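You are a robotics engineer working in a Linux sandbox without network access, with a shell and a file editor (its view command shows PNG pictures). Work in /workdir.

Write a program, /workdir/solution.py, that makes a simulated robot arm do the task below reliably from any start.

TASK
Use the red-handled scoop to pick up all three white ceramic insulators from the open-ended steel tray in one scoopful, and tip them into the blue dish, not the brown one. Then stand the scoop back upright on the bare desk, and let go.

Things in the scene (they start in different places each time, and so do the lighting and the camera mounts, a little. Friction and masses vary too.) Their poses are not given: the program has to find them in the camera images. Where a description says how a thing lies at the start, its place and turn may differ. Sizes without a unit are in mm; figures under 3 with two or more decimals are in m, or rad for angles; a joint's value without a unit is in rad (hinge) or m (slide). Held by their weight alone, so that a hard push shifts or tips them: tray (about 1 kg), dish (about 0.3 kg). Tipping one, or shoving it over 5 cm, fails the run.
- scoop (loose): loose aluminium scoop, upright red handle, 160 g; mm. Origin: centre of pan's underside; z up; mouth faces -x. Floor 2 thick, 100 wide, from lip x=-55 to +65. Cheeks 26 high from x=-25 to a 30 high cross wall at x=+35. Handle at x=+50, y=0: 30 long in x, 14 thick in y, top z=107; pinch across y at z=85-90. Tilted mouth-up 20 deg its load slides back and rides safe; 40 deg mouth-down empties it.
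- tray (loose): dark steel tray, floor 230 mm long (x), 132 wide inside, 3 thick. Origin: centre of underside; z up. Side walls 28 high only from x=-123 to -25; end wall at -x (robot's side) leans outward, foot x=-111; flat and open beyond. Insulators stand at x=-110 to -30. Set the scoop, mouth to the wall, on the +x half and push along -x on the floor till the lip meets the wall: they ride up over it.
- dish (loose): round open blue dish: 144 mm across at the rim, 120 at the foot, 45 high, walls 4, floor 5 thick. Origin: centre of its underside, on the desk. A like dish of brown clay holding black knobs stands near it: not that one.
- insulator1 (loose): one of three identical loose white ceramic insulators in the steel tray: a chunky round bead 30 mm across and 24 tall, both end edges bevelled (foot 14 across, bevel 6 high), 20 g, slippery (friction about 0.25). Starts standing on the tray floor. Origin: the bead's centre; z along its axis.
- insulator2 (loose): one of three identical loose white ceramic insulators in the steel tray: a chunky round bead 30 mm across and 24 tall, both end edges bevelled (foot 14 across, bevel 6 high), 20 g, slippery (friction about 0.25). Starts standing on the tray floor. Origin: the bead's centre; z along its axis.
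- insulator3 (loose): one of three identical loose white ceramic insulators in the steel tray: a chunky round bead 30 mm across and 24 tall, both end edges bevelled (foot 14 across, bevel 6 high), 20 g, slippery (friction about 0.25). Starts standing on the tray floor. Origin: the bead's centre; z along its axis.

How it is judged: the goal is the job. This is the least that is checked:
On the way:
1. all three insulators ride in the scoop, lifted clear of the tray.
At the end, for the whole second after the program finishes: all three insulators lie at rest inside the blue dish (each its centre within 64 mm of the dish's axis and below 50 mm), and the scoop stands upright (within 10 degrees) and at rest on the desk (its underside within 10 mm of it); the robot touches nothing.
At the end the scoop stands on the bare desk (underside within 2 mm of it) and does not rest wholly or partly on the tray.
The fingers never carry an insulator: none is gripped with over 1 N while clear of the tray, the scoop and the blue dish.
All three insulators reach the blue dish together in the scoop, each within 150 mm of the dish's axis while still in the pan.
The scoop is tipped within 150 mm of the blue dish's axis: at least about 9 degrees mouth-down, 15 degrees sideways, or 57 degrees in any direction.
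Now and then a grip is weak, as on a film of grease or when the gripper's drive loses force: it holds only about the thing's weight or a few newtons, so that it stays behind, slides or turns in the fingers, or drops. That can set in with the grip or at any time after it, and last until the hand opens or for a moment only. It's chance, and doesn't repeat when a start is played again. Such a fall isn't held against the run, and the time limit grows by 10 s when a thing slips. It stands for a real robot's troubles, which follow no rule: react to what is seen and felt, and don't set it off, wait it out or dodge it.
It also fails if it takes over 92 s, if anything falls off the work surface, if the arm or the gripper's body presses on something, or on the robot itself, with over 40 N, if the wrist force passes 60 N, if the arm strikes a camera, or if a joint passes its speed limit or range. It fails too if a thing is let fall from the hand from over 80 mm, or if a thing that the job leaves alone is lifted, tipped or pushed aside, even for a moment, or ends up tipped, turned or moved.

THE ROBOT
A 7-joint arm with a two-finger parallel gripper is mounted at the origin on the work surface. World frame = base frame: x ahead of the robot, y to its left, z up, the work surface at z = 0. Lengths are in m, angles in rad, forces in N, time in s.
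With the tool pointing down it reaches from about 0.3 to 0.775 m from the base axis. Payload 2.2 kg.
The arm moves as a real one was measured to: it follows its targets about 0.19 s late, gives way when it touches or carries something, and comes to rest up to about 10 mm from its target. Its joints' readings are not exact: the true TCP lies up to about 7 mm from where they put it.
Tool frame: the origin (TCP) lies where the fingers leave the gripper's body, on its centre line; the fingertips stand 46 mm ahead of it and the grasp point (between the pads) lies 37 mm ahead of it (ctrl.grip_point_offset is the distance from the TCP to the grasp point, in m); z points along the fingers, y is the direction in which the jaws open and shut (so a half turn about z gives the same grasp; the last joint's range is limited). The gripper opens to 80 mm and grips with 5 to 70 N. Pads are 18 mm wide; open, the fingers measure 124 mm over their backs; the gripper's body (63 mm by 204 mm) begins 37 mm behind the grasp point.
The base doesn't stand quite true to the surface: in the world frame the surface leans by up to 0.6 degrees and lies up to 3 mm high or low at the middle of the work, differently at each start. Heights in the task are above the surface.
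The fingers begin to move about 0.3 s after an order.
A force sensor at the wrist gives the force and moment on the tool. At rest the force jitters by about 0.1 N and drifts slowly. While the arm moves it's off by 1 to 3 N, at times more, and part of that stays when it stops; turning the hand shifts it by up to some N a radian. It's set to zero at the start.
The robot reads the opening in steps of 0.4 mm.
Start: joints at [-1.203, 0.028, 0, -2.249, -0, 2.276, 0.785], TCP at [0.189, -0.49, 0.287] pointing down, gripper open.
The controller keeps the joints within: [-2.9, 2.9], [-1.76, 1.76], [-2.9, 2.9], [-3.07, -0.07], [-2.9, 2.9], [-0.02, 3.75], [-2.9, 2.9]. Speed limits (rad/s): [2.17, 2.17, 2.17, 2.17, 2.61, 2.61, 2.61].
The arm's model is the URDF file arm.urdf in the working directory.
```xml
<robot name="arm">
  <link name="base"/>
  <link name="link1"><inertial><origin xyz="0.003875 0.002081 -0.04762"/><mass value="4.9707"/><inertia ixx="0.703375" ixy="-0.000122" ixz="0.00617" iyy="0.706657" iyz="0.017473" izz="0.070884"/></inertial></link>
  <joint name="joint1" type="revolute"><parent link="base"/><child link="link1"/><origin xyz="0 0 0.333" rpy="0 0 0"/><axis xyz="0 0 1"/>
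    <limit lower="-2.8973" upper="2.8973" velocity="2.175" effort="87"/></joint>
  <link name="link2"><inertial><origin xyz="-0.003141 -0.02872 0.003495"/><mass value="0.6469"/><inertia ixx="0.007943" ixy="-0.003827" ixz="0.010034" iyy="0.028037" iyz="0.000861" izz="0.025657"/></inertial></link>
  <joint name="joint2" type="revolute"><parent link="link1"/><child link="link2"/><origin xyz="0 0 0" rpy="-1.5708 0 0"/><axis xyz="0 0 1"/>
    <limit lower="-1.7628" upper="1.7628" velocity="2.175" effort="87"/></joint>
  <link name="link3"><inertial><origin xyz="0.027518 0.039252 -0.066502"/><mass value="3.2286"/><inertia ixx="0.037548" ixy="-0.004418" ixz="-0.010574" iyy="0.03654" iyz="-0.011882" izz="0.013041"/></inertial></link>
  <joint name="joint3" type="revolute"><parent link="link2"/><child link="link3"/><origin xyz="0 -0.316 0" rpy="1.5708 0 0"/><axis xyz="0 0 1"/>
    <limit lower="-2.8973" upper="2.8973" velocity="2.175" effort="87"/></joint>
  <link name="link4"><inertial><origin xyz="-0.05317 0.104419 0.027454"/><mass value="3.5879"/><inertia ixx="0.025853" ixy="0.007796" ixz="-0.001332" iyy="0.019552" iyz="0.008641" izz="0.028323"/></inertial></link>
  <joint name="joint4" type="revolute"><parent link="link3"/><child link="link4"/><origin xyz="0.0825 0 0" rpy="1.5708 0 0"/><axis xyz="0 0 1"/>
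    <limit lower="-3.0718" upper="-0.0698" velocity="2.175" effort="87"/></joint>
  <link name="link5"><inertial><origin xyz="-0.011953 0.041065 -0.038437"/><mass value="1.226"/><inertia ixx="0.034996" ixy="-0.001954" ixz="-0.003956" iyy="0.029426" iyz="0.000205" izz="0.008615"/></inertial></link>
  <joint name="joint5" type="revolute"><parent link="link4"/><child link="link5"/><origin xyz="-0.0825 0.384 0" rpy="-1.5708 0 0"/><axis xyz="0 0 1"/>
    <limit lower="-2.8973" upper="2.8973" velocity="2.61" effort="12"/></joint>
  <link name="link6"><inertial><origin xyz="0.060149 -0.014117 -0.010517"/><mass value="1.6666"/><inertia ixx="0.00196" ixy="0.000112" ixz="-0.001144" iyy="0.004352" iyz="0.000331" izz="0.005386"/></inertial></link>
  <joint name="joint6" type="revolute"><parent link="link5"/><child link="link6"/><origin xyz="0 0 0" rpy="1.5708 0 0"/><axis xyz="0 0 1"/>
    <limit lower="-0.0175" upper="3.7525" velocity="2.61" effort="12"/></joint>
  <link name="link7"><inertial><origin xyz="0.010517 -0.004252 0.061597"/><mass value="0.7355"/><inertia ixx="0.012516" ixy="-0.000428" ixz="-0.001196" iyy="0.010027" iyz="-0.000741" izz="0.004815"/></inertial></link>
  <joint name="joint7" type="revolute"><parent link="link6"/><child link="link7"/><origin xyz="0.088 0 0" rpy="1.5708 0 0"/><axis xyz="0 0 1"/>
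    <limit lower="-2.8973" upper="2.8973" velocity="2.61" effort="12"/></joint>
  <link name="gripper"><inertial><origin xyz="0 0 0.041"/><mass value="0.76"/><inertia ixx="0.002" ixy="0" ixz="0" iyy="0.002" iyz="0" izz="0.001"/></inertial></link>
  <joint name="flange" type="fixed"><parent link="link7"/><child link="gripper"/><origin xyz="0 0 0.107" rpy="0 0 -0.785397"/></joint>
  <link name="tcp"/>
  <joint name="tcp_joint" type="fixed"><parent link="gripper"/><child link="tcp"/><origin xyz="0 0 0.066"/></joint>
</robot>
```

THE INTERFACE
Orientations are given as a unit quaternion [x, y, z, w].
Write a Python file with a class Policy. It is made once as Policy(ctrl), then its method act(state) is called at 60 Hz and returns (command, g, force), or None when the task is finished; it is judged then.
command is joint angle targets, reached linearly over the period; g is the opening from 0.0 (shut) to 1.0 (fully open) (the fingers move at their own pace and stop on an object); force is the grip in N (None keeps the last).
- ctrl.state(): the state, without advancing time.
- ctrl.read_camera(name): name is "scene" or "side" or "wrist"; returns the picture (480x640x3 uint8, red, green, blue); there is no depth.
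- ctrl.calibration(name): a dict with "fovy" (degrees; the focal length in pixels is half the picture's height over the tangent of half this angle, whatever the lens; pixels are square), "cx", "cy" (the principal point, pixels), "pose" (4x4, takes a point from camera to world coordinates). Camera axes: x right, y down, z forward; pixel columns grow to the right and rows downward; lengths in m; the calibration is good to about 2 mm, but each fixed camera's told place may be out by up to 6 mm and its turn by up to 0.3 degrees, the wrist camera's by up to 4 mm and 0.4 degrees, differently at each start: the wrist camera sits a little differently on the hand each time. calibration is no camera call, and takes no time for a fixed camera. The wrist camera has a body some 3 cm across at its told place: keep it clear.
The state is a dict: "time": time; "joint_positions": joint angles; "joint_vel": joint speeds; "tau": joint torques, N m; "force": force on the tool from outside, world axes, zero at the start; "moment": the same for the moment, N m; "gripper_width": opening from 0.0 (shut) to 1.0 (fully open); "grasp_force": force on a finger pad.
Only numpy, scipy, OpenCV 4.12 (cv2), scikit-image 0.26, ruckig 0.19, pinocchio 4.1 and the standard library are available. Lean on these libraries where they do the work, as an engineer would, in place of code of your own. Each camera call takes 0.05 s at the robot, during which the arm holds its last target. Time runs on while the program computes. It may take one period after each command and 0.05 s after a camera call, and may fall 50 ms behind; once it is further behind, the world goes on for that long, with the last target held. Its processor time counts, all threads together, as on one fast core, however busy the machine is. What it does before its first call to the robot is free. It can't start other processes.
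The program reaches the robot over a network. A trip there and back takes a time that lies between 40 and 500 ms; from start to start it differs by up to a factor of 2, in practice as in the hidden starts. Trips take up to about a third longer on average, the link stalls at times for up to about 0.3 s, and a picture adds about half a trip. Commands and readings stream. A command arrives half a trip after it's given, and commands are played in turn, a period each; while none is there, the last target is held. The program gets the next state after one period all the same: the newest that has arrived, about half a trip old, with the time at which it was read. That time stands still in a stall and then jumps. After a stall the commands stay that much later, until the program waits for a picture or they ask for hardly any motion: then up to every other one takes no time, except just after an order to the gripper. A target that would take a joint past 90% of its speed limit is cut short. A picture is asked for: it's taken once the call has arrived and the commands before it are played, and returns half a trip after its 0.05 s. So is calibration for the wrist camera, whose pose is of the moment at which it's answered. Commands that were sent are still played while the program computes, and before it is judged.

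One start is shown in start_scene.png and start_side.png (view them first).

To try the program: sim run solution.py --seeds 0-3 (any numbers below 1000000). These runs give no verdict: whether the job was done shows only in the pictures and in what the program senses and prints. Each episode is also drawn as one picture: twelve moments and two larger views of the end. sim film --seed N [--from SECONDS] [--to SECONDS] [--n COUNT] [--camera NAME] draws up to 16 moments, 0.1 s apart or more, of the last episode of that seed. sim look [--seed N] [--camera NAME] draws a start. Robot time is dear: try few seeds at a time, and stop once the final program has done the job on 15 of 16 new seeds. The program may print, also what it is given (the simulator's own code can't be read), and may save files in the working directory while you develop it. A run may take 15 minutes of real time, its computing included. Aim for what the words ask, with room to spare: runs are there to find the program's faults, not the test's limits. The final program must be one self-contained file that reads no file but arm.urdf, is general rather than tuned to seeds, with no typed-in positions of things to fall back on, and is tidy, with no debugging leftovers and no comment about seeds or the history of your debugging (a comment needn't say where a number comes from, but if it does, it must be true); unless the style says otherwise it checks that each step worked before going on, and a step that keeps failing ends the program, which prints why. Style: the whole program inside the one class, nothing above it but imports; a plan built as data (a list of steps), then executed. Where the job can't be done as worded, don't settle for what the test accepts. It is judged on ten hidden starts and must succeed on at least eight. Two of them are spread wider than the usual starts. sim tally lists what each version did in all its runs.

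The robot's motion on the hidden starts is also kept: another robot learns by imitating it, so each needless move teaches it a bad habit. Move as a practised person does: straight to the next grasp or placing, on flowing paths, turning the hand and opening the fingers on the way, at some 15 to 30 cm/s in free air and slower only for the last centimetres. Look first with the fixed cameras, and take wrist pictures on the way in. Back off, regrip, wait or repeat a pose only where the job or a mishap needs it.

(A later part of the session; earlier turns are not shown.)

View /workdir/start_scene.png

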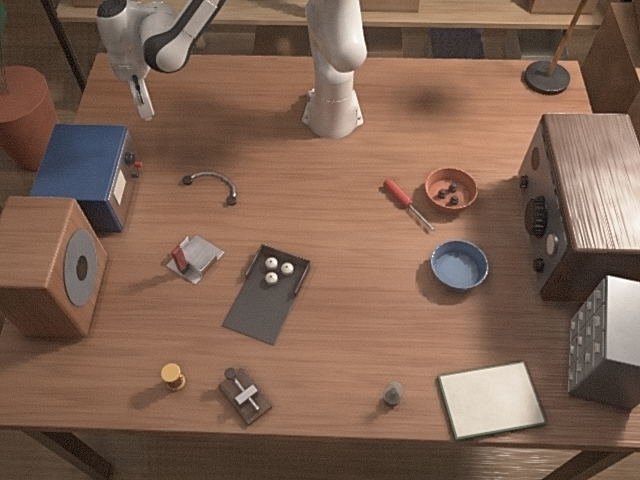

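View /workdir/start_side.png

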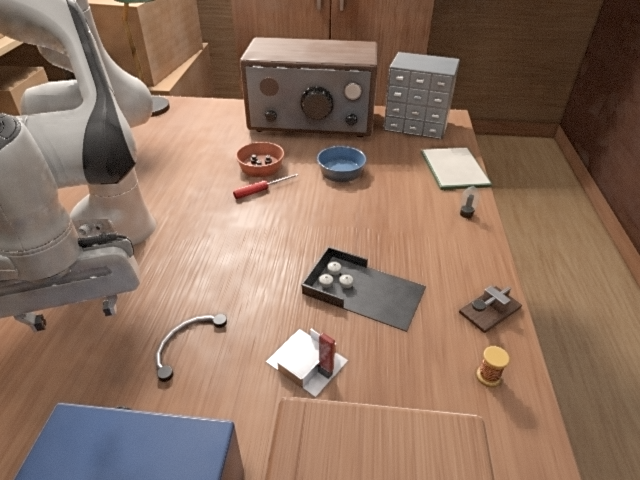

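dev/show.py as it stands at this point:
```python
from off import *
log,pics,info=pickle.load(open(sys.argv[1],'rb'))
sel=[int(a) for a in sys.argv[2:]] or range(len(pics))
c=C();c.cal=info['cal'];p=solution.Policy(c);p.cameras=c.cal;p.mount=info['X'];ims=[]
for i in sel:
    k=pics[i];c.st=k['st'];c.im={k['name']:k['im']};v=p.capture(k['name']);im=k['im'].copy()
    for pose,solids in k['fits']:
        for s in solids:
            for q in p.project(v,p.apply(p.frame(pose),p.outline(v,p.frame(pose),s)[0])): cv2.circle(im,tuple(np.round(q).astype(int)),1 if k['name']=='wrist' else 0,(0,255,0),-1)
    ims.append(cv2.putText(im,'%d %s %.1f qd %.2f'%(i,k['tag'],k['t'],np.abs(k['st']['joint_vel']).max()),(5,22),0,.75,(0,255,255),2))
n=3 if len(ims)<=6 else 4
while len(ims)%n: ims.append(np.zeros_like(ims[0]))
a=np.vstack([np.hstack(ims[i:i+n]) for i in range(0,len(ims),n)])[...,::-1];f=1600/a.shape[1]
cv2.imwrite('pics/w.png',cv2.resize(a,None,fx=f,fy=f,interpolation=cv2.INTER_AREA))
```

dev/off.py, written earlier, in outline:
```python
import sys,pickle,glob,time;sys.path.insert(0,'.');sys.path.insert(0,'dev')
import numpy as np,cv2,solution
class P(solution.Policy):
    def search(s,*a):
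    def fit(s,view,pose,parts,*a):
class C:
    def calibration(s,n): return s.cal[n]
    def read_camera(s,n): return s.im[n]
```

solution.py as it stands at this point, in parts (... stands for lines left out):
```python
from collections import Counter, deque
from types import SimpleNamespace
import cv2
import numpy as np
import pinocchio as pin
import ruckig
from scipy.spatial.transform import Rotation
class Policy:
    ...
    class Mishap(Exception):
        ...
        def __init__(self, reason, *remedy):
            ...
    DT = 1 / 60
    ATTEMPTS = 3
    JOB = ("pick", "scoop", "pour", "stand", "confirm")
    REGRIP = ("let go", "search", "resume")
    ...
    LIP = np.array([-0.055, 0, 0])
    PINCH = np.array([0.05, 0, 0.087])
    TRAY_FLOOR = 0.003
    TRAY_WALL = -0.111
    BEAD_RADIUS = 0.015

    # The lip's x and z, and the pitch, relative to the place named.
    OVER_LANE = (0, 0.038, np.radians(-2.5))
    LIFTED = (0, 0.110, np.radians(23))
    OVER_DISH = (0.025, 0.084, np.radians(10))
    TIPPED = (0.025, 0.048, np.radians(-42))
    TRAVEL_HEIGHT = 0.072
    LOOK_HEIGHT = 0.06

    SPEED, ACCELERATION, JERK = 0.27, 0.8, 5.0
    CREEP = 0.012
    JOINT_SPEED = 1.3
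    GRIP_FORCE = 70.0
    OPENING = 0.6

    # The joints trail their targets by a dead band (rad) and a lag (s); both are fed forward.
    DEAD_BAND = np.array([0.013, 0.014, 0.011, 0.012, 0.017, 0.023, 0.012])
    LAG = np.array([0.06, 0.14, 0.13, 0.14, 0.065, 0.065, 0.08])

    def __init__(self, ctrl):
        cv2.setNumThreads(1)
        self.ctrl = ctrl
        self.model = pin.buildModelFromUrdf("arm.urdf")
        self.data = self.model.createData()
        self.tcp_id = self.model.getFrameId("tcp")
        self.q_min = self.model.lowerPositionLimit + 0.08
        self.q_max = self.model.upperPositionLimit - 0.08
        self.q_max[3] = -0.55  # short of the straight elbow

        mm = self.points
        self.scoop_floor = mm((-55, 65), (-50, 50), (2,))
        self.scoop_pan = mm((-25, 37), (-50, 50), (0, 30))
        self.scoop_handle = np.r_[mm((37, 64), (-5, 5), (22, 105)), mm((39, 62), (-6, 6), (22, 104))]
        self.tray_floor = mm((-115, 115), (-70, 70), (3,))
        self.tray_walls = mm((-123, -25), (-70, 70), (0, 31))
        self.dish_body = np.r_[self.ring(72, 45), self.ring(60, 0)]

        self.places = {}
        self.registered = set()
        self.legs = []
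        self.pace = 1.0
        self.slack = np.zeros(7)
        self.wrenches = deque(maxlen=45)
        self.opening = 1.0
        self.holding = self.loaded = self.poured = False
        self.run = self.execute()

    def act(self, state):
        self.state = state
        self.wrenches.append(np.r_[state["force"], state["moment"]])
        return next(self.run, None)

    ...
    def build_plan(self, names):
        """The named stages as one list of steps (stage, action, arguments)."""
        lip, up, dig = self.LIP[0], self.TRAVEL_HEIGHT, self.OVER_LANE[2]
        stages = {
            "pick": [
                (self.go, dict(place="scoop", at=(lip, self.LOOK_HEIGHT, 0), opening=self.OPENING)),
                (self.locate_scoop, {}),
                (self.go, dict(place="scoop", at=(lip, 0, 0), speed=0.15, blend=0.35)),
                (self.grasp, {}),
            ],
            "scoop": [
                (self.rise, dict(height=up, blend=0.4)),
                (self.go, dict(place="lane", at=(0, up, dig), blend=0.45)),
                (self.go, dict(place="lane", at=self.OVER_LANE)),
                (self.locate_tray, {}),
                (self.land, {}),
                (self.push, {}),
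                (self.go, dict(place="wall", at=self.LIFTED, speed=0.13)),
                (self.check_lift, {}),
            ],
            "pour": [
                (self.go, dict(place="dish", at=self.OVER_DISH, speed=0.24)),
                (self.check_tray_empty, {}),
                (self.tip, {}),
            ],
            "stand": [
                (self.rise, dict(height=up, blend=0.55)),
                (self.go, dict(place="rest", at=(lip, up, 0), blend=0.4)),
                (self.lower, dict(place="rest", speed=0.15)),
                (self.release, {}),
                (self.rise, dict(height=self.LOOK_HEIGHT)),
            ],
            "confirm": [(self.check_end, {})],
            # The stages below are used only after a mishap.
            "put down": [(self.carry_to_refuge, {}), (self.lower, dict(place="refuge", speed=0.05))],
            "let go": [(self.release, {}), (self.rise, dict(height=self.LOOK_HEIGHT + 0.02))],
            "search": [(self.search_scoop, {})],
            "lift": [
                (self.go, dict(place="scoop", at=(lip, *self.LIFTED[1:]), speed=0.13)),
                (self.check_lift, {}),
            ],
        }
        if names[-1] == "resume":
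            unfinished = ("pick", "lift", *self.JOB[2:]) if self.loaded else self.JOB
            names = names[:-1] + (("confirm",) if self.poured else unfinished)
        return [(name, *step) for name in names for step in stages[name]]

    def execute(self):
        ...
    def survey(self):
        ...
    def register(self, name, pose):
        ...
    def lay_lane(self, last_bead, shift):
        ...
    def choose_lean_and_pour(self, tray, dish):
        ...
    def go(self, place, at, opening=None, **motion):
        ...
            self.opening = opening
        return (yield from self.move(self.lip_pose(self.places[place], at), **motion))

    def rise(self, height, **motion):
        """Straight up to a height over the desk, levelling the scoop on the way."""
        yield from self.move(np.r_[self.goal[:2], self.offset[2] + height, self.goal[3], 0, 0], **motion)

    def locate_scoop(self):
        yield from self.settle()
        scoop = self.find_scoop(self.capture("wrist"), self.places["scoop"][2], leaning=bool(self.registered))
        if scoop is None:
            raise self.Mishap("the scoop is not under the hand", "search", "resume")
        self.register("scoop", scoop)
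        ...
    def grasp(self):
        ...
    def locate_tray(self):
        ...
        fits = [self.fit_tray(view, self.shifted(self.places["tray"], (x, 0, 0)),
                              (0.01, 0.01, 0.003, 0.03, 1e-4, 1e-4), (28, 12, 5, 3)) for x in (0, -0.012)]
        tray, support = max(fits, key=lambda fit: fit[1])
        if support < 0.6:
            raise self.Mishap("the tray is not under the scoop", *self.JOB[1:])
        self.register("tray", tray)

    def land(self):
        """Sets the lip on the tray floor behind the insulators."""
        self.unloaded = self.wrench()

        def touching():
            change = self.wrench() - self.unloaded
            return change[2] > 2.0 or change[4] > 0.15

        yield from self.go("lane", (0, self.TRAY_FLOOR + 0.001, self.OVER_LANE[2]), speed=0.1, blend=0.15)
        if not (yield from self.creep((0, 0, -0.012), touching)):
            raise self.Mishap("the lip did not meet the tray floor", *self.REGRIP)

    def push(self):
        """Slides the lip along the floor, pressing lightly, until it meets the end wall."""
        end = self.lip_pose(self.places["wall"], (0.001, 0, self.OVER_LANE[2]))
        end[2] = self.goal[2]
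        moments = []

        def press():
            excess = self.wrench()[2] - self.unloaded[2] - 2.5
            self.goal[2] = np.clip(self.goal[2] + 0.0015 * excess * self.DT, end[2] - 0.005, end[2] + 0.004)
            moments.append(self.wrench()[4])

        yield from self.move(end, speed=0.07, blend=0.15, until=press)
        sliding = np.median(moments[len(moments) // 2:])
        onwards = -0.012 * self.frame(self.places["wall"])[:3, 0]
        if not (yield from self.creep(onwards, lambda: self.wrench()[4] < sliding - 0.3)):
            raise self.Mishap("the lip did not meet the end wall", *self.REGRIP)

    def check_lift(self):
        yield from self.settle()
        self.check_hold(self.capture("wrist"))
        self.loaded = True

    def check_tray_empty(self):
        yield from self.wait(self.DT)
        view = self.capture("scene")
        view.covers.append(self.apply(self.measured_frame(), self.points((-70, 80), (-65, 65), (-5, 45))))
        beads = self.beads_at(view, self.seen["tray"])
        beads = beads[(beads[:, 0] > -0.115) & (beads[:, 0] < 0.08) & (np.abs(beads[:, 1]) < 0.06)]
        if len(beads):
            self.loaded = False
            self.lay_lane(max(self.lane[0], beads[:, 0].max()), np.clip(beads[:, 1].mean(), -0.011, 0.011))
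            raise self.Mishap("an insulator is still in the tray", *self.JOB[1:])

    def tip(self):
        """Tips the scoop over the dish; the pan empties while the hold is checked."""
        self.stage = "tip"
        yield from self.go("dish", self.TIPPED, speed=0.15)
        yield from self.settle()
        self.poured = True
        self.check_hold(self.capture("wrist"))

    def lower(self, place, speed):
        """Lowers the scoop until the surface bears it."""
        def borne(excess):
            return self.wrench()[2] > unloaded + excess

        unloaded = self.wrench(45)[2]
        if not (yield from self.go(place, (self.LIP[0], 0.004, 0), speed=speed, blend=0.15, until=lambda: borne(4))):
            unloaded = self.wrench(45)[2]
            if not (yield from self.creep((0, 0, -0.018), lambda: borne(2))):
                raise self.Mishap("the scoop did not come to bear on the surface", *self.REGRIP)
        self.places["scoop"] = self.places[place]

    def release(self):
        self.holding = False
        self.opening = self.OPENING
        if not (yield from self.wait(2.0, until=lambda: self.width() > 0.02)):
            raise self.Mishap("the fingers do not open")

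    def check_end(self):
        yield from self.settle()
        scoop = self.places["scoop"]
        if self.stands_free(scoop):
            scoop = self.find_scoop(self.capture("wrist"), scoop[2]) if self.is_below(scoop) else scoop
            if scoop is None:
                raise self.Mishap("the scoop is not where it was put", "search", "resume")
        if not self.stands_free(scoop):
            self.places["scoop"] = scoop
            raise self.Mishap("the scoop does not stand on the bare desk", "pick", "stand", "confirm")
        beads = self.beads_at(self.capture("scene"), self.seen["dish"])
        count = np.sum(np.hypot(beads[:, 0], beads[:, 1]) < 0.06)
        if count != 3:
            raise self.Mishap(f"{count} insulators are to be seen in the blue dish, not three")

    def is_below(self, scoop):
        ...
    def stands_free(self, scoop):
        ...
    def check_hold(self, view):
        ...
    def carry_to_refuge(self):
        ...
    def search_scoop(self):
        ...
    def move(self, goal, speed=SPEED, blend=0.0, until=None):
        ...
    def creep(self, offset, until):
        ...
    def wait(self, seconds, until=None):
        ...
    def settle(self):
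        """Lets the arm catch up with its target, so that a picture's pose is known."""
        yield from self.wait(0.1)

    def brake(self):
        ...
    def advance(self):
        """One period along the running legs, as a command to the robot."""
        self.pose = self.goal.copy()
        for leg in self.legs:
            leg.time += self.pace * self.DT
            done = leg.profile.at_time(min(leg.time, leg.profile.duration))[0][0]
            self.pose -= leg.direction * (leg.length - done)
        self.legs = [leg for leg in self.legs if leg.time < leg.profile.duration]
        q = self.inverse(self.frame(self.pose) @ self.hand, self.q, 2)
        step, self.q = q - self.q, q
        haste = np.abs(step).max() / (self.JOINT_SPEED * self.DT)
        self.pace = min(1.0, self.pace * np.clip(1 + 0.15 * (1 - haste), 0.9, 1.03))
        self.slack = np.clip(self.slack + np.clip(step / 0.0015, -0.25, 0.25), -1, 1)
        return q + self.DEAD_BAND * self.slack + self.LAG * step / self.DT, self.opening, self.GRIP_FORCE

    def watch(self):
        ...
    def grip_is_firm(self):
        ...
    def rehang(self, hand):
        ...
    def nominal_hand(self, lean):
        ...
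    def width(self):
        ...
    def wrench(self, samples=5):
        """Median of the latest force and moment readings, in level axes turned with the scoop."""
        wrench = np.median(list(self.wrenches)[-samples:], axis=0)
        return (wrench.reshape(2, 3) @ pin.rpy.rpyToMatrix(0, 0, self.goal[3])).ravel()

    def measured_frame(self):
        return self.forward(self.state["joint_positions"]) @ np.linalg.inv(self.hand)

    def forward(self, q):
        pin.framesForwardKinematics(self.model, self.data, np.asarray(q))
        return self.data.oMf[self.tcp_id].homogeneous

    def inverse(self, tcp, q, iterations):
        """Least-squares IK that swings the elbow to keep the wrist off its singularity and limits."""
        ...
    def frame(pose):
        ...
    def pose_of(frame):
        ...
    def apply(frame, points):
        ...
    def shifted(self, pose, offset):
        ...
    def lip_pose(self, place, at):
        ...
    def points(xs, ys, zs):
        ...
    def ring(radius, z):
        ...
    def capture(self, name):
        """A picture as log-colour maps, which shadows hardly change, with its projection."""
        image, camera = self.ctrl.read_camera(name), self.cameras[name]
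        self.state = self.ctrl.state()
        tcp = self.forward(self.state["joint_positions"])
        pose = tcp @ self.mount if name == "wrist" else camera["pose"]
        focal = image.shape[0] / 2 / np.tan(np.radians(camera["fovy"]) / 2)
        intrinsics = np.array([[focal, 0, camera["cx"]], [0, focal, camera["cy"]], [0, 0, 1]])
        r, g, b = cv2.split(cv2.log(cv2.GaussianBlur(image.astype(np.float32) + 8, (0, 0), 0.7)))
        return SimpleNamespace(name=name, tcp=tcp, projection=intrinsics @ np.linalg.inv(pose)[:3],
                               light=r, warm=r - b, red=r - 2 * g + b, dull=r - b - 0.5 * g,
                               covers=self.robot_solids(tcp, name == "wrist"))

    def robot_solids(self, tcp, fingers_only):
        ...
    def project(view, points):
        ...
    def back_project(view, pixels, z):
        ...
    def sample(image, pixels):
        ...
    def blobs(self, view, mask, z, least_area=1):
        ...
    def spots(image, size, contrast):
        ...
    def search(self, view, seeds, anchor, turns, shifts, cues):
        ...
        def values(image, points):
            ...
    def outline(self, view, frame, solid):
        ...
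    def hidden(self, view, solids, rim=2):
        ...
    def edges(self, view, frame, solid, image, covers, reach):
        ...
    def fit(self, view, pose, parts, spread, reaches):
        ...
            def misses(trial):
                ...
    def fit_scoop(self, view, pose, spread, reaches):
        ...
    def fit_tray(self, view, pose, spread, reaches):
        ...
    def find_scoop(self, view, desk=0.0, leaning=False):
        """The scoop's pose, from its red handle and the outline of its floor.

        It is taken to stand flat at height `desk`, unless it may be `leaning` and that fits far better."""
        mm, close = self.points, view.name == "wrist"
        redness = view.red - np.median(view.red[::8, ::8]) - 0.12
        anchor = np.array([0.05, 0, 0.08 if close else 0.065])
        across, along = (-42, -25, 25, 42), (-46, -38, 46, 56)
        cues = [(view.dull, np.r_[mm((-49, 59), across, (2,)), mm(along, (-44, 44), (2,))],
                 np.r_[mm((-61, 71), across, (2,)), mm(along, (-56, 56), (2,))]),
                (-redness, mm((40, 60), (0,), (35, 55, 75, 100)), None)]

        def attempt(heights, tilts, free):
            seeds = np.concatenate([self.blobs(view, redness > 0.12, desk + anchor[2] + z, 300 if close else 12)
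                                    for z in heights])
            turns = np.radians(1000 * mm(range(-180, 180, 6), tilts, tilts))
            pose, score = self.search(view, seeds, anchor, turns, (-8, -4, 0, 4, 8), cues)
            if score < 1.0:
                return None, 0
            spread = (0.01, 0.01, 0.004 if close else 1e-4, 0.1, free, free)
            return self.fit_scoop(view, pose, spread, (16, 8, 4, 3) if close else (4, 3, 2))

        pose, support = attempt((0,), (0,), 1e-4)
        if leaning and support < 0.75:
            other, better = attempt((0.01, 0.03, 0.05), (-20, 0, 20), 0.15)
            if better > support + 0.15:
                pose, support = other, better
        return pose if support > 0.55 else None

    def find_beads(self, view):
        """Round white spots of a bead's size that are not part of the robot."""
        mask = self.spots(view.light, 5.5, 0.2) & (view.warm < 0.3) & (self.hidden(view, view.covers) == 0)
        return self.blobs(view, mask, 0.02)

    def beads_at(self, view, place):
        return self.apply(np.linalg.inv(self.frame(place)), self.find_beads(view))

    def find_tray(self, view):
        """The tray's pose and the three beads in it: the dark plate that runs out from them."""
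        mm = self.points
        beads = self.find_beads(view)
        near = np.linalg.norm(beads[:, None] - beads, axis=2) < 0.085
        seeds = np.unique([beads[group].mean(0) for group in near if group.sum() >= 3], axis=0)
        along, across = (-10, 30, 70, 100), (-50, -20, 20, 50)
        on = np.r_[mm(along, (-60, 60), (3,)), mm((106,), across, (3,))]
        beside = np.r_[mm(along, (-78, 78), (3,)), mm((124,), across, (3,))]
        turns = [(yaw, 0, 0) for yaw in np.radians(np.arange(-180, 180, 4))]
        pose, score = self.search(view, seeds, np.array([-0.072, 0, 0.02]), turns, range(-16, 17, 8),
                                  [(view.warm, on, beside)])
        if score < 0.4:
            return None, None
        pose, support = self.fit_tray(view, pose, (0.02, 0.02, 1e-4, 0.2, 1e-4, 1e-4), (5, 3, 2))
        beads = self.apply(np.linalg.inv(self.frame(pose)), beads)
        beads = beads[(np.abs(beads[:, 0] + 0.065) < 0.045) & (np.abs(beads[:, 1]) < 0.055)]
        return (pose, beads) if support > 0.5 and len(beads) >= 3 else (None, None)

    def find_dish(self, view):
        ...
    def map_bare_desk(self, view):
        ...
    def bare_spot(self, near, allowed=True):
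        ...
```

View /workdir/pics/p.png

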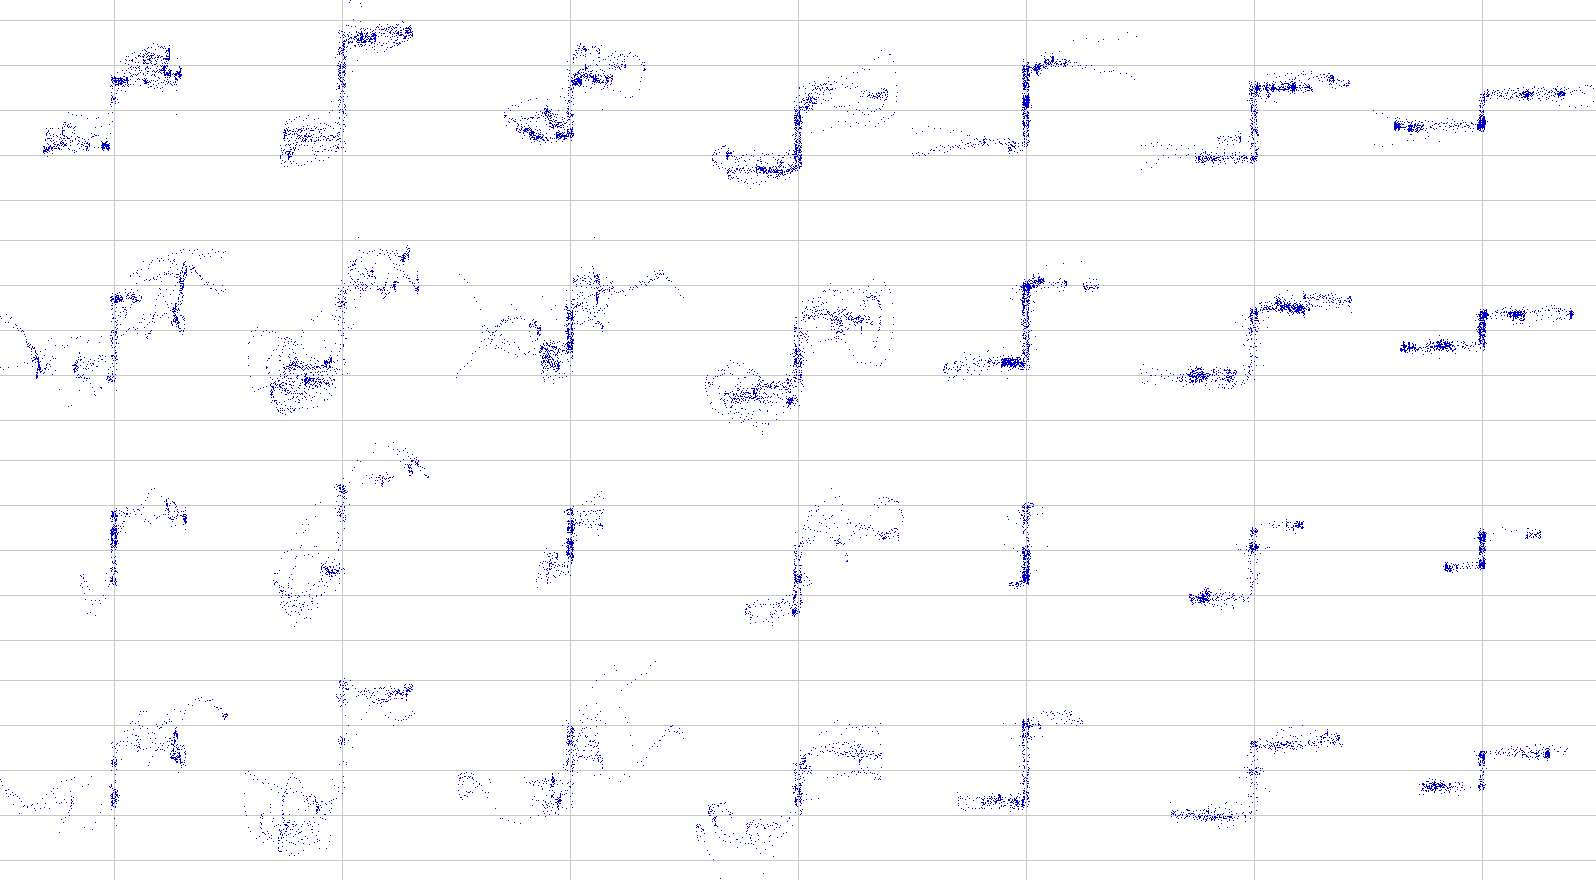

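```bash
cd /workdir; python dev/show.py logs/r_526c.pkl 2 3 4 5 6 7 && cp pics/w.png pics/w3.png && python dev/show.py logs/r_7b36.pkl 1 2 3 5 6 7 && python dev/plot.py logs/r_7b36.pkl 2 20 && python -c "
import cv2,numpy as np;cv2.imwrite('pics/w.png',np.vstack([cv2.imread('pics/w3.png'),cv2.imread('pics/w.png')]))" && echo ok
```

```text
ok
```

View /workdir/pics/w.png

View /workdir/pics/p.png

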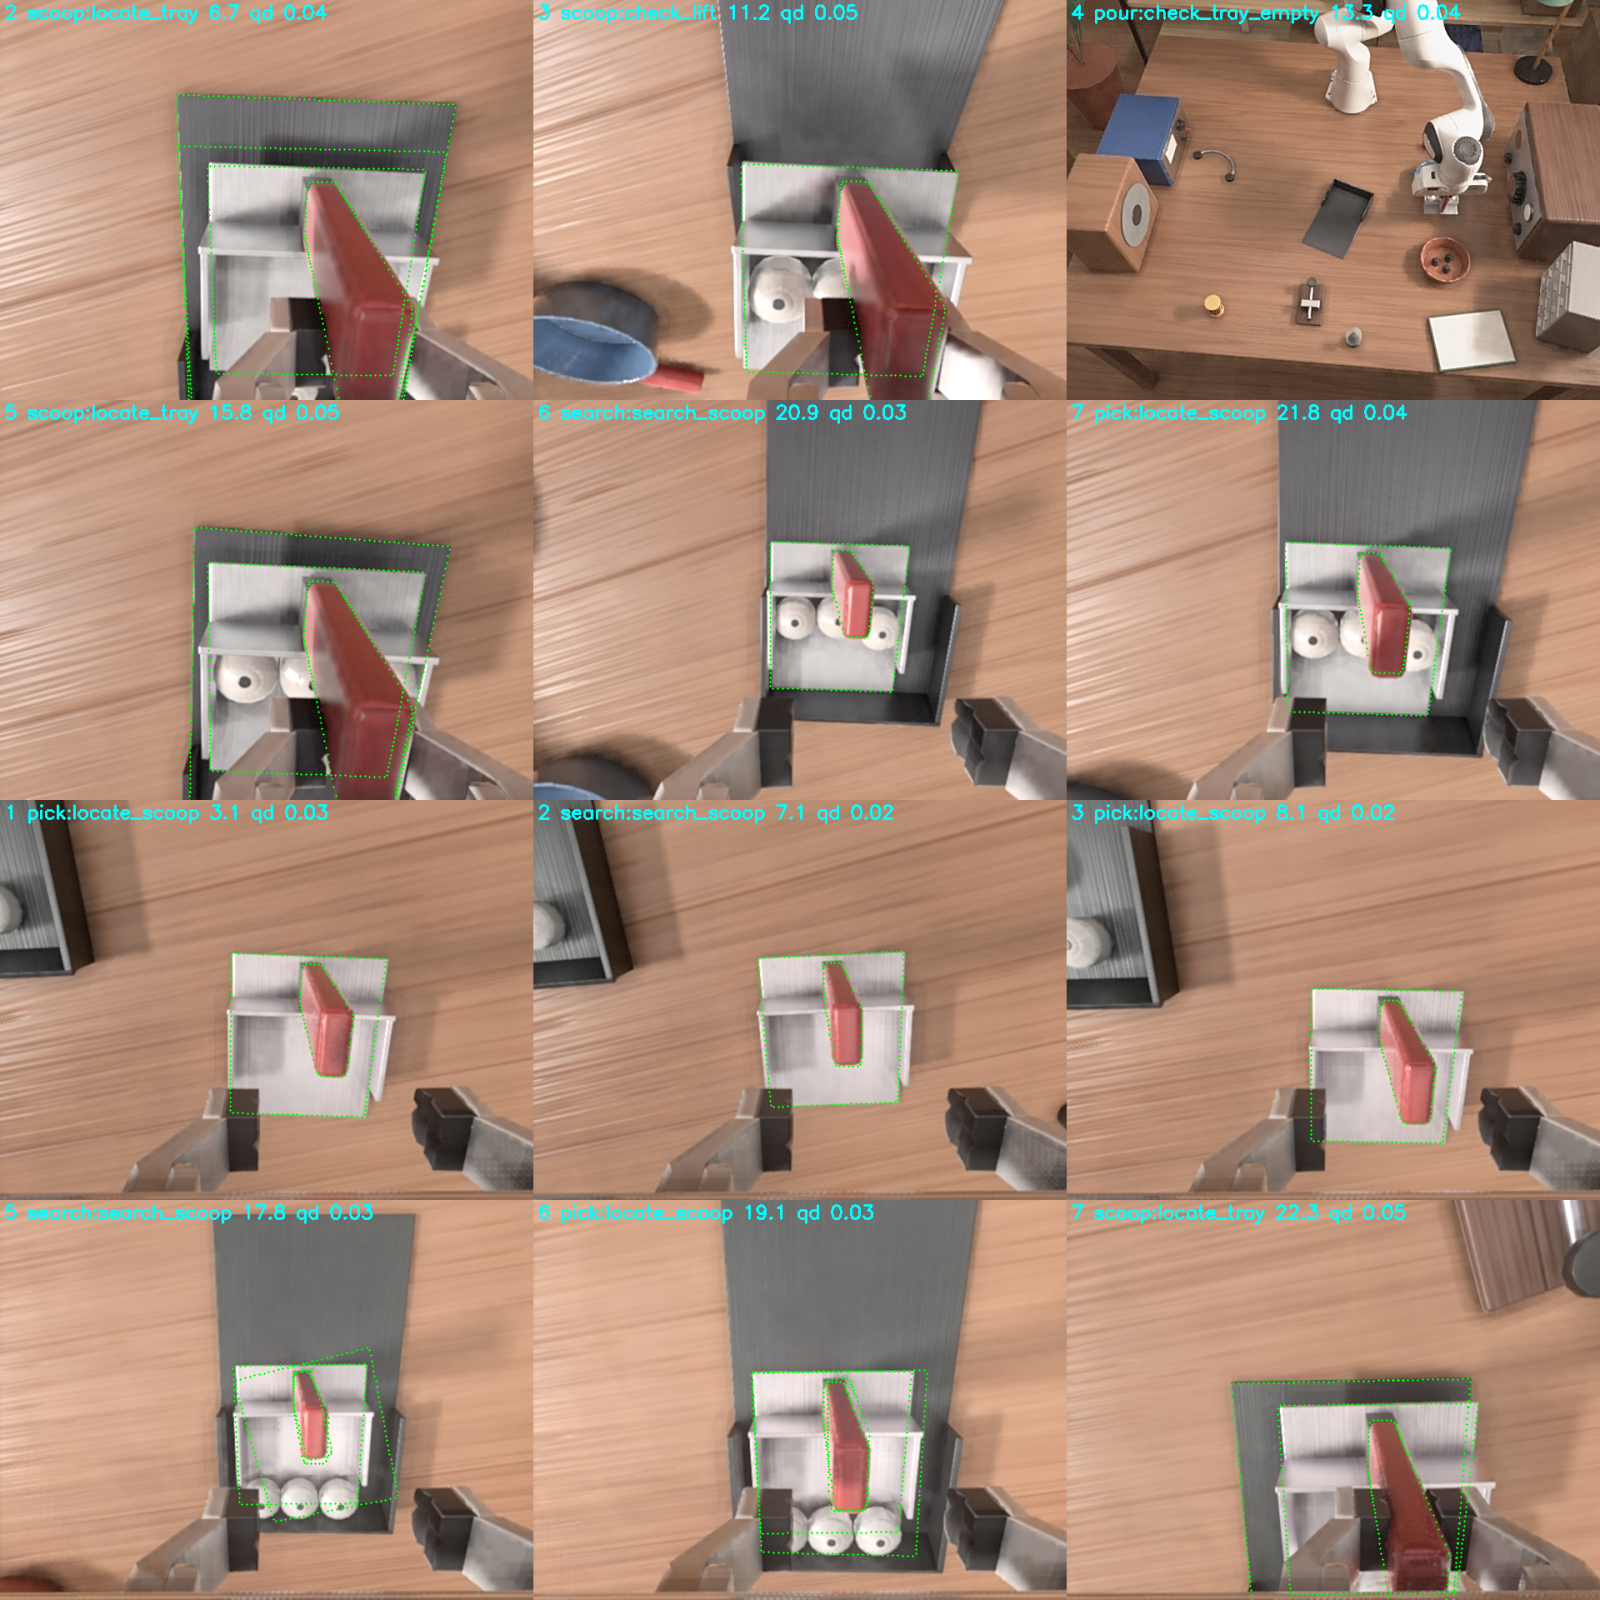

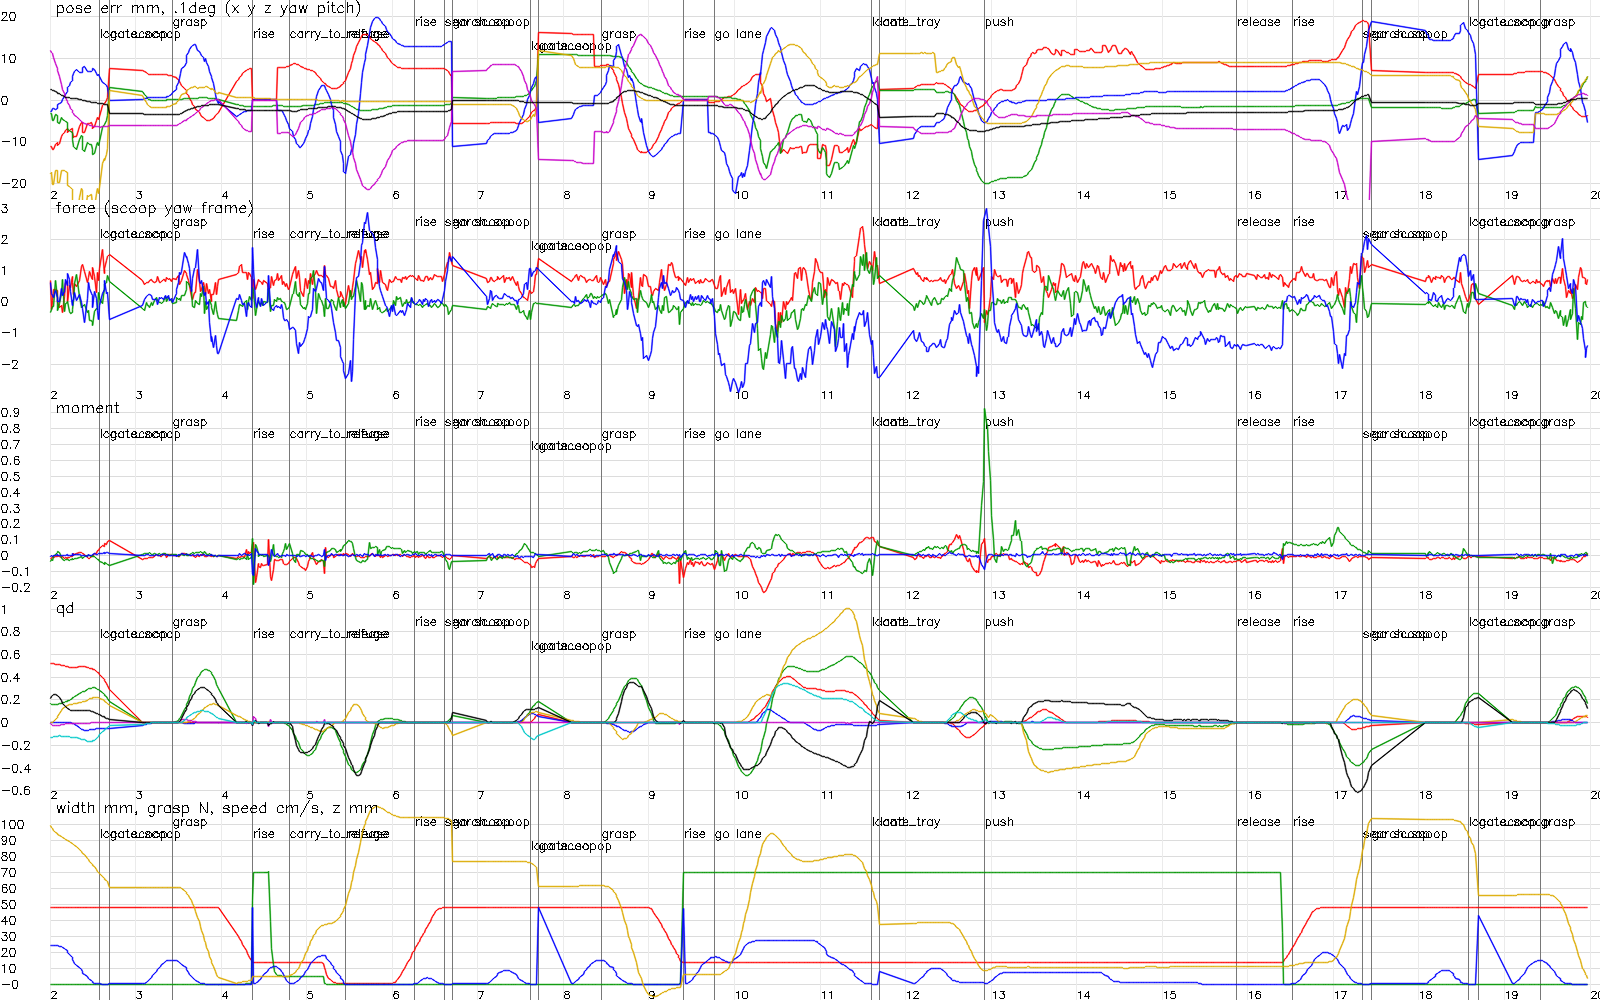

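```bash
cd /workdir; cat > dev/ed.py <<'E'
s=open('/workdir/solution.py').read()
def between(a,b,new):
    global s
    i=s.index(a);j=s.index(b,i);s=s[:i]+new+s[j:]
def rep(a,b):
    global s
    assert a in s,a
    s=s.replace(a,b)
def save(): open('/workdir/solution.py','w').write(s)
E
cat > /tmp/e.py <<'E'
import sys;sys.path.insert(0,'/workdir/dev')
from ed import *
between("    # The joints trail","    def __init__(self, ctrl)",'''    # The arm's servo and drives, fitted to its logged torques (SI units).
    JOINT_STIFFNESS = np.diag([40, 30, 50, 25, 35, 25, 10])
    JOINT_DAMPING = np.diag([5.0, 7.0, 6.0, 5.5, 3.5, 1.9, 1.2])
    FLANGE_STIFFNESS = np.diag([400, 400, 400, 15, 15, 15])
    FLANGE_DAMPING = np.diag([35, 35, 35, 1.9, 1.9, 1.9])
    FRICTION = np.array([0.62, 0.98, 0.5, 0.74, 0.8, 0.7, 0.33])
    TORQUE_BIAS = np.array([0.08, 0.3, 0.25, -0.5, 0.15, -0.22, 0])
    ROTOR_INERTIA = np.array([0.13, 0.17, 0.19, 0.2, 0.06, 0.03, 0.05])
    SCOOP_WEIGHT = 1.6

''')
rep('''        self.q_min =''','''        self.flange_id = self.model.getFrameId("gripper")
        self.model.gravity.setZero()
        self.q_min =''')
rep("        self.slack = np.zeros(7)\n","        self.velocity, self.sliding = np.zeros(7), np.zeros(7)\n")
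between("        self.slack = np.clip","    def watch",'''        return q + self.lead(step), self.opening, self.GRIP_FORCE

    def lead(self, step):
        """How far the soft servo's target must run ahead to supply the torque that the step needs."""
        acceleration = np.clip(0.6 * (step / self.DT - self.velocity) / self.DT, -6, 6)
        self.velocity = self.velocity + acceleration * self.DT
        self.sliding = np.clip(self.sliding + np.clip(step / 0.001, -0.3, 0.3), -1, 1)
        jacobian = pin.computeFrameJacobian(self.model, self.data, self.q, self.flange_id, pin.LOCAL_WORLD_ALIGNED)
        torque = (pin.rnea(self.model, self.data, self.q, self.velocity, acceleration)
                  + self.ROTOR_INERTIA * acceleration + self.FRICTION * self.sliding + self.TORQUE_BIAS
                  + (self.JOINT_DAMPING + jacobian.T @ self.FLANGE_DAMPING @ jacobian) @ self.velocity
                  + self.holding * self.SCOOP_WEIGHT * jacobian[2])
        return np.linalg.solve(self.JOINT_STIFFNESS + jacobian.T @ self.FLANGE_STIFFNESS @ jacobian, torque)

''')
rep("JOINT_SPEED = 1.3","JOINT_SPEED = 1.15")
rep("CREEP = 0.012","CREEP = 0.018")
rep("OVER_DISH = (0.025,","OVER_DISH = (0.018,");rep("TIPPED = (0.025, 0.048","TIPPED = (0.018, 0.047")
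rep('''known."""
        yield from self.wait(0.1)''','''known."""
        yield from self.wait(0.2)''')
rep('''        self.state = state
        self.wrenches.append(np.r_[state["force"], state["moment"]])
        return next(self.run, None)
''','''        self.sense(state)
        return next(self.run, None)

    def sense(self, state):
        self.state = state
        self.wrenches.append(np.r_[state["force"], state["moment"]])
''')
rep("        self.state = self.ctrl.state()\n","        self.wrenches.clear()\n        self.sense(self.ctrl.state())\n")
between("    def land(","    def check_lift",'''    def land(self):
        """Sets the lip on the tray floor behind the insulators."""
        self.unloaded = self.wrench()

        def touching():
            change = self.wrench() - self.unloaded
            return self.lip_at("lane")[2] < self.TRAY_FLOOR + 0.007 and (change[2] > 2.0 or change[4] > 0.15)

        yield from self.go("lane", (0, self.TRAY_FLOOR + 0.003, self.OVER_LANE[2]), speed=0.1, blend=0.2)
        if not (yield from self.creep((0, 0, -0.02), touching)):
            raise self.Mishap("the lip did not meet the tray floor", *self.REGRIP)

    def push(self):
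        """Slides the lip along the floor, pressing lightly, until it meets the end wall."""
        end = self.lip_pose(self.places["wall"], (0, self.lip_at("lane")[2] - 0.006, self.OVER_LANE[2]))
        moments = []

        def press():
            excess = self.wrench()[2] - self.unloaded[2] - 2.5
            self.goal[2] = np.clip(self.goal[2] + 0.002 * excess * self.DT, end[2] - 0.005, end[2] + 0.004)
            moments.append(self.wrench()[4])

        def at_wall():
            return self.lip_at("wall")[0] < 0.008 and self.wrench()[4] < sliding - 0.3

        yield from self.move(end, speed=0.07, blend=0.15, until=press)
        sliding = np.median(moments[len(moments) // 2:])
        if not (yield from self.creep(-0.02 * self.frame(self.places["wall"])[:3, 0], at_wall)):
            raise self.Mishap("the lip did not meet the end wall", *self.REGRIP)

''')
between("    def lower(","    def release",'''    def lower(self, place, speed):
        """Lowers the scoop until the surface bears it."""
        unloaded = self.wrench(45)[2]

        def borne():
            return self.wrench()[2] > unloaded + (2 if self.lip_at(place)[2] < 0.01 else 4)

        if not ((yield from self.go(place, (self.LIP[0], 0.007, 0), speed=speed, blend=0.15, until=borne))
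                or (yield from self.creep((0, 0, -0.025), borne))):
            raise self.Mishap("the scoop did not come to bear on the surface", *self.REGRIP)
        self.places["scoop"] = self.places[place]

''')
rep('''    def forward(self, q):''','''    def lip_at(self, place):
        """Where the joint readings put the lip, in the frame of a place."""
        return self.apply(np.linalg.inv(self.frame(self.places[place])) @ self.measured_frame(), self.LIP)

    def forward(self, q):''')
between("        across, along = (-42","        pose, support = attempt((0,)",'''        across, along = (-42, -25, 25, 42), (-46, -38, 46, 56)

        def cues(gap):
            on, beside = (np.r_[mm((-55 - out, 65 + out), across, (2,)), mm(along, (-50 - out, 50 + out), (2,))]
                          for out in (-gap, gap))
            return [(view.dull, on, beside), (-redness, mm((40, 60), (0,), (35, 55, 75, 100)), None)]

        def attempt(heights, tilts, free):
            seeds = np.concatenate([self.blobs(view, redness > 0.12, desk + anchor[2] + z, 300 if close else 12)
                                    for z in heights])
            turns = np.radians(1000 * mm(range(-180, 180, 6), tilts, tilts))
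            pose, score = self.search(view, seeds, anchor, turns, (-8, -4, 0, 4, 8), cues(6))
            if score < 1.0:
                return None, 0
            turns = pose[3:] + np.radians(1000 * mm(range(-12, 13, 2), np.divide(tilts, 3), np.divide(tilts, 3)))
            pose, _ = self.search(view, self.shifted(pose, anchor)[None, :3], anchor, turns, range(-6, 7, 2), cues(2.5))
            spread = (0.01, 0.01, 0.004 if close else 1e-4, 0.1, free, free)
            return self.fit_scoop(view, pose, spread, (8, 4, 3) if close else (3, 2))

''')
between("    def find_beads","    def find_tray",'''    def find_beads(self, view):
        """Round white spots of a bead's size on a dark ground that are not part of the robot."""
        solid = cv2.erode(view.light, np.ones((4, 4))) > np.median(view.light[::8, ::8]) - 0.35
        return self.blobs(view, self.spots(view.light, 5.5, 0.3) & solid & (view.warm < 0.3)
                          & (self.hidden(view, view.covers) == 0), 0.02)

    def count_in_dish(self, view):
        """How many bead-sized discs it takes to cover what is white in the dish."""
        dish = self.frame(self.seen["dish"])
        inside = cv2.fillConvexPoly(np.zeros(view.light.shape, np.uint8), np.round(self.project(
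            view, self.apply(dish, self.ring(63, 45)))).astype(np.int32), 1) > 0
        pale = view.light + view.warm
        white = (inside & (pale > np.percentile(pale[inside], 50) + 0.4)).astype(np.float32)
        disc = cv2.getStructuringElement(cv2.MORPH_ELLIPSE, (11, 11)).astype(np.float32)
        for count in range(5):
            _, filled, _, centre = cv2.minMaxLoc(cv2.filter2D(white, -1, disc / disc.sum()))
            if filled < 0.3:
                break
            cv2.circle(white, centre, 7, 0, -1)
        return count

''')
rep('''beads = self.beads_at(view, self.seen["tray"])''','''beads = self.apply(np.linalg.inv(self.frame(self.seen["tray"])), self.find_beads(view))''')
between('''        beads = self.beads_at(self.capture''','''            raise self.Mishap(f"{count}''','''        count = self.count_in_dish(self.capture("scene"))
        if count < 3:
''')
save()
E
python /tmp/e.py; cat > dev/chk.py <<'E'
from off import *
for f in sys.argv[1:]:
    log,pics,info=pickle.load(open(f,'rb'));c=C();c.cal=info['cal'];p=P(c);p.cameras=c.cal;p.mount=info['X'];p.seen=info['seen']
    for i,k in enumerate(pics):
        c.st=k['st'];c.im={k['name']:k['im']};v=p.capture(k['name']);p.sc=[];p.dbg=k['im'].copy()
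        if k['name']=='scene':
            b=p.find_beads(v);L=p.apply(np.linalg.inv(p.frame(p.seen['tray'])),b);m=(abs(L[:,0])<.12)&(abs(L[:,1])<.065)
            print(f[7:11],i,k['tag'],'tray',m.sum(),'dish',p.count_in_dish(v))
        elif 'locate_scoop' in k['tag'] or 'search' in k['tag'] or 'confirm' in k['tag']:
            t=time.process_time();r=p.find_scoop(v,0.003,True);print(f[7:11],i,k['tag'],p.sc,None if r is None else r-k['fits'][0][0],'%.2f'%(time.process_time()-t))
E
python dev/chk.py logs/r_*.pkl; python dev/off.py | cut -c1-70
```

```text
526c 0 : tray 3 dish 0
526c 1 pick:locate_scoop [1.82, 1.75, '1.00'] [ 0.     0.     0.    -0.001  0.     0.   ] 0.03
526c 4 pour:check_tray_empty tray 0 dish 0
526c 6 search:search_scoop [1.74, 1.71, '0.92'] [-0. -0. -0.  0. -0.  0.] 0.03
526c 7 pick:locate_scoop [1.7, 1.5, '0.81'] [-0. -0. -0. -0.  0. -0.] 0.03
526c 9 search:search_scoop [1.76, 1.67, '0.90'] [-0.     0.    -0.    -0.002  0.     0.   ] 0.03
526c 10 pick:locate_scoop [1.74, 1.56, '0.95'] [-0.     0.    -0.    -0.002 -0.     0.   ] 0.03
526c 12 search:search_scoop [1.7, 1.67, '0.92'] [-0.     0.    -0.    -0.001  0.     0.   ] 0.03
526c 13 pick:locate_scoop [1.65, 1.66, '0.95'] [-0.    -0.    -0.     0.002  0.    -0.   ] 0.03
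526c 16 pour:check_tray_empty tray 0 dish 0
526c 18 confirm:check_end [1.59, 1.61, '0.89'] [-0. -0. -0.  0. -0.  0.] 0.03
526c 19 confirm:check_end tray 0 dish 3
7b36 0 : tray 3 dish 0
7b36 1 pick:locate_scoop [1.66, 1.58, '0.95'] [ 0.     0.     0.    -0.002  0.     0.   ] 0.03
7b36 2 search:search_scoop [1.74, 1.68, '0.93'] [-0.     0.    -0.    -0.002  0.     0.   ] 0.03
7b36 3 pick:locate_scoop [1.86, 1.67, '0.98'] [ 0.     0.     0.    -0.001 -0.     0.   ] 0.03
7b36 5 search:search_scoop [1.57, 1.55, '0.71', 1.5, 1.41, '0.76'] [-0.001 -0.    -0.007 -0.002  0.     0.   ] 0.44
7b36 6 pick:locate_scoop [1.58, 1.4, '0.68', 1.6, 1.29, '0.30'] [-0.     0.    -0.    -0.003 -0.     0.   ] 0.13
7b36 8 search:search_scoop [1.63, 1.54, '0.73', 1.51, 1.43, '0.78'] [-0.001  0.    -0.005 -0.005  0.     0.   ] 0.13
7b36 9 pick:locate_scoop [1.58, 1.37, '0.65', 1.57, 1.45, '0.74'] [-0.002 -0.002 -0.001  0.034  0.     0.   ] 0.12
e73c 0 : tray 3 dish 0
e73c 1 pick:locate_scoop [1.93, 1.92, '0.95'] [ 0.     0.     0.     0.001  0.    -0.   ] 0.03
e73c 3 search:search_scoop [1.75, 1.7, '0.97'] [-0.     0.    -0.    -0.001  0.     0.   ] 0.03
e73c 4 pick:locate_scoop [1.56, 1.39, '0.82'] [-0.    -0.    -0.     0.001  0.    -0.   ] 0.02
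e73c 7 pour:check_tray_empty tray 0 dish 4
e73c 9 confirm:check_end [1.81, 1.7, '0.96'] [-0.  0. -0.  0.  0.  0.] 0.02
e73c 10 confirm:check_end tray 0 dish 4
000 0.17 [1.76, 1.72, '1.00', 1.89, '1.00', 0.92, '1.00', 1.43, 1.45, 
001 0.18 [1.93, 1.91, '1.00', 1.94, '1.00', 0.98, '1.00', 1.66, 1.63, 
002 0.26 [1.91, 1.82, '1.00', 1.94, '1.00', 0.95, '1.00', 1.53, 1.54, 
003 0.17 [1.75, 1.62, '1.00', 1.95, '1.00', 0.97, '1.00', 1.75, 1.68, 
004 0.20 [1.82, 1.75, '1.00', 1.86, '1.00', 0.92, '1.00', 1.68, 1.61, 
005 0.19 [1.88, 1.83, '1.00', 1.96, '1.00', 0.95, '1.00', 1.54, 1.53, 
006 0.17 [1.76, 1.66, '1.00', 1.71, '1.00', 0.94, '1.00', 1.89, 1.83, 
007 0.15 [1.82, 1.78, '1.00', 1.67, '1.00', 0.93, '1.00', 1.28, 1.23, 
008 0.17 [1.8, 1.74, '1.00', 1.88, '1.00', 0.91, '1.00', 1.26, 1.31, '
009 0.17 [1.92, 1.85, '1.00', 1.95, '1.00', 0.96, '1.00', 1.39, 1.29, 
010 0.23 [1.65, 1.62, '1.00', 1.85, '1.00', 0.94, '1.00', 1.12, 1.22, 
011 0.57 [1.89, 1.87, '1.00', 1.96, '1.00', 0.97, '1.00', 1.3, 1.38, '
012 0.20 [1.73, 1.68, '1.00', 1.96, '1.00', 0.97, '1.00', 1.88, 1.8, '
013 0.19 [1.87, 1.85, '1.00', 1.96, '1.00', 0.97, '1.00', 1.88, 1.85, 
014 0.20 [1.61, 1.54, '1.00', 1.83, '1.00', 0.87, '1.00', 1.88, 1.8, '
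015 0.15 [1.91, 1.86, '1.00', 1.95, '1.00', 0.96, '1.00', 1.85, 1.87, 
016 0.15 [1.88, 1.72, '1.00', 1.85, '1.00', 0.98, '0.98', 1.61, 1.56, 
017 0.19 [1.89, 1.87, '1.00', 1.96, '1.00', 0.94, '1.00', 1.86, 1.83, 
018 0.09 [1.77, 1.73, '1.00', 1.9, '1.00', 0.93, '1.00', 1.56, 1.57, '
019 0.20 [1.82, 1.81, '1.00', 1.97, '1.00', 0.95, '1.00', 1.87, 1.82, 
020 0.19 [1.88, 1.85, '1.00', 1.97, '1.00', 0.94, '1.00', 1.94, 1.89, 
021 0.20 [1.69, 1.58, '1.00', 1.95, '1.00', 0.96, '1.00', 1.63, 1.56, 
022 0.38 [1.8, 1.78, '1.00', 1.78, '1.00', 0.92, '1.00', 1.72, 1.6, '1
023 0.36 [1.79, 1.74, '1.00', 1.92, '1.00', 0.93, '1.00', 1.9, 1.83, '
```

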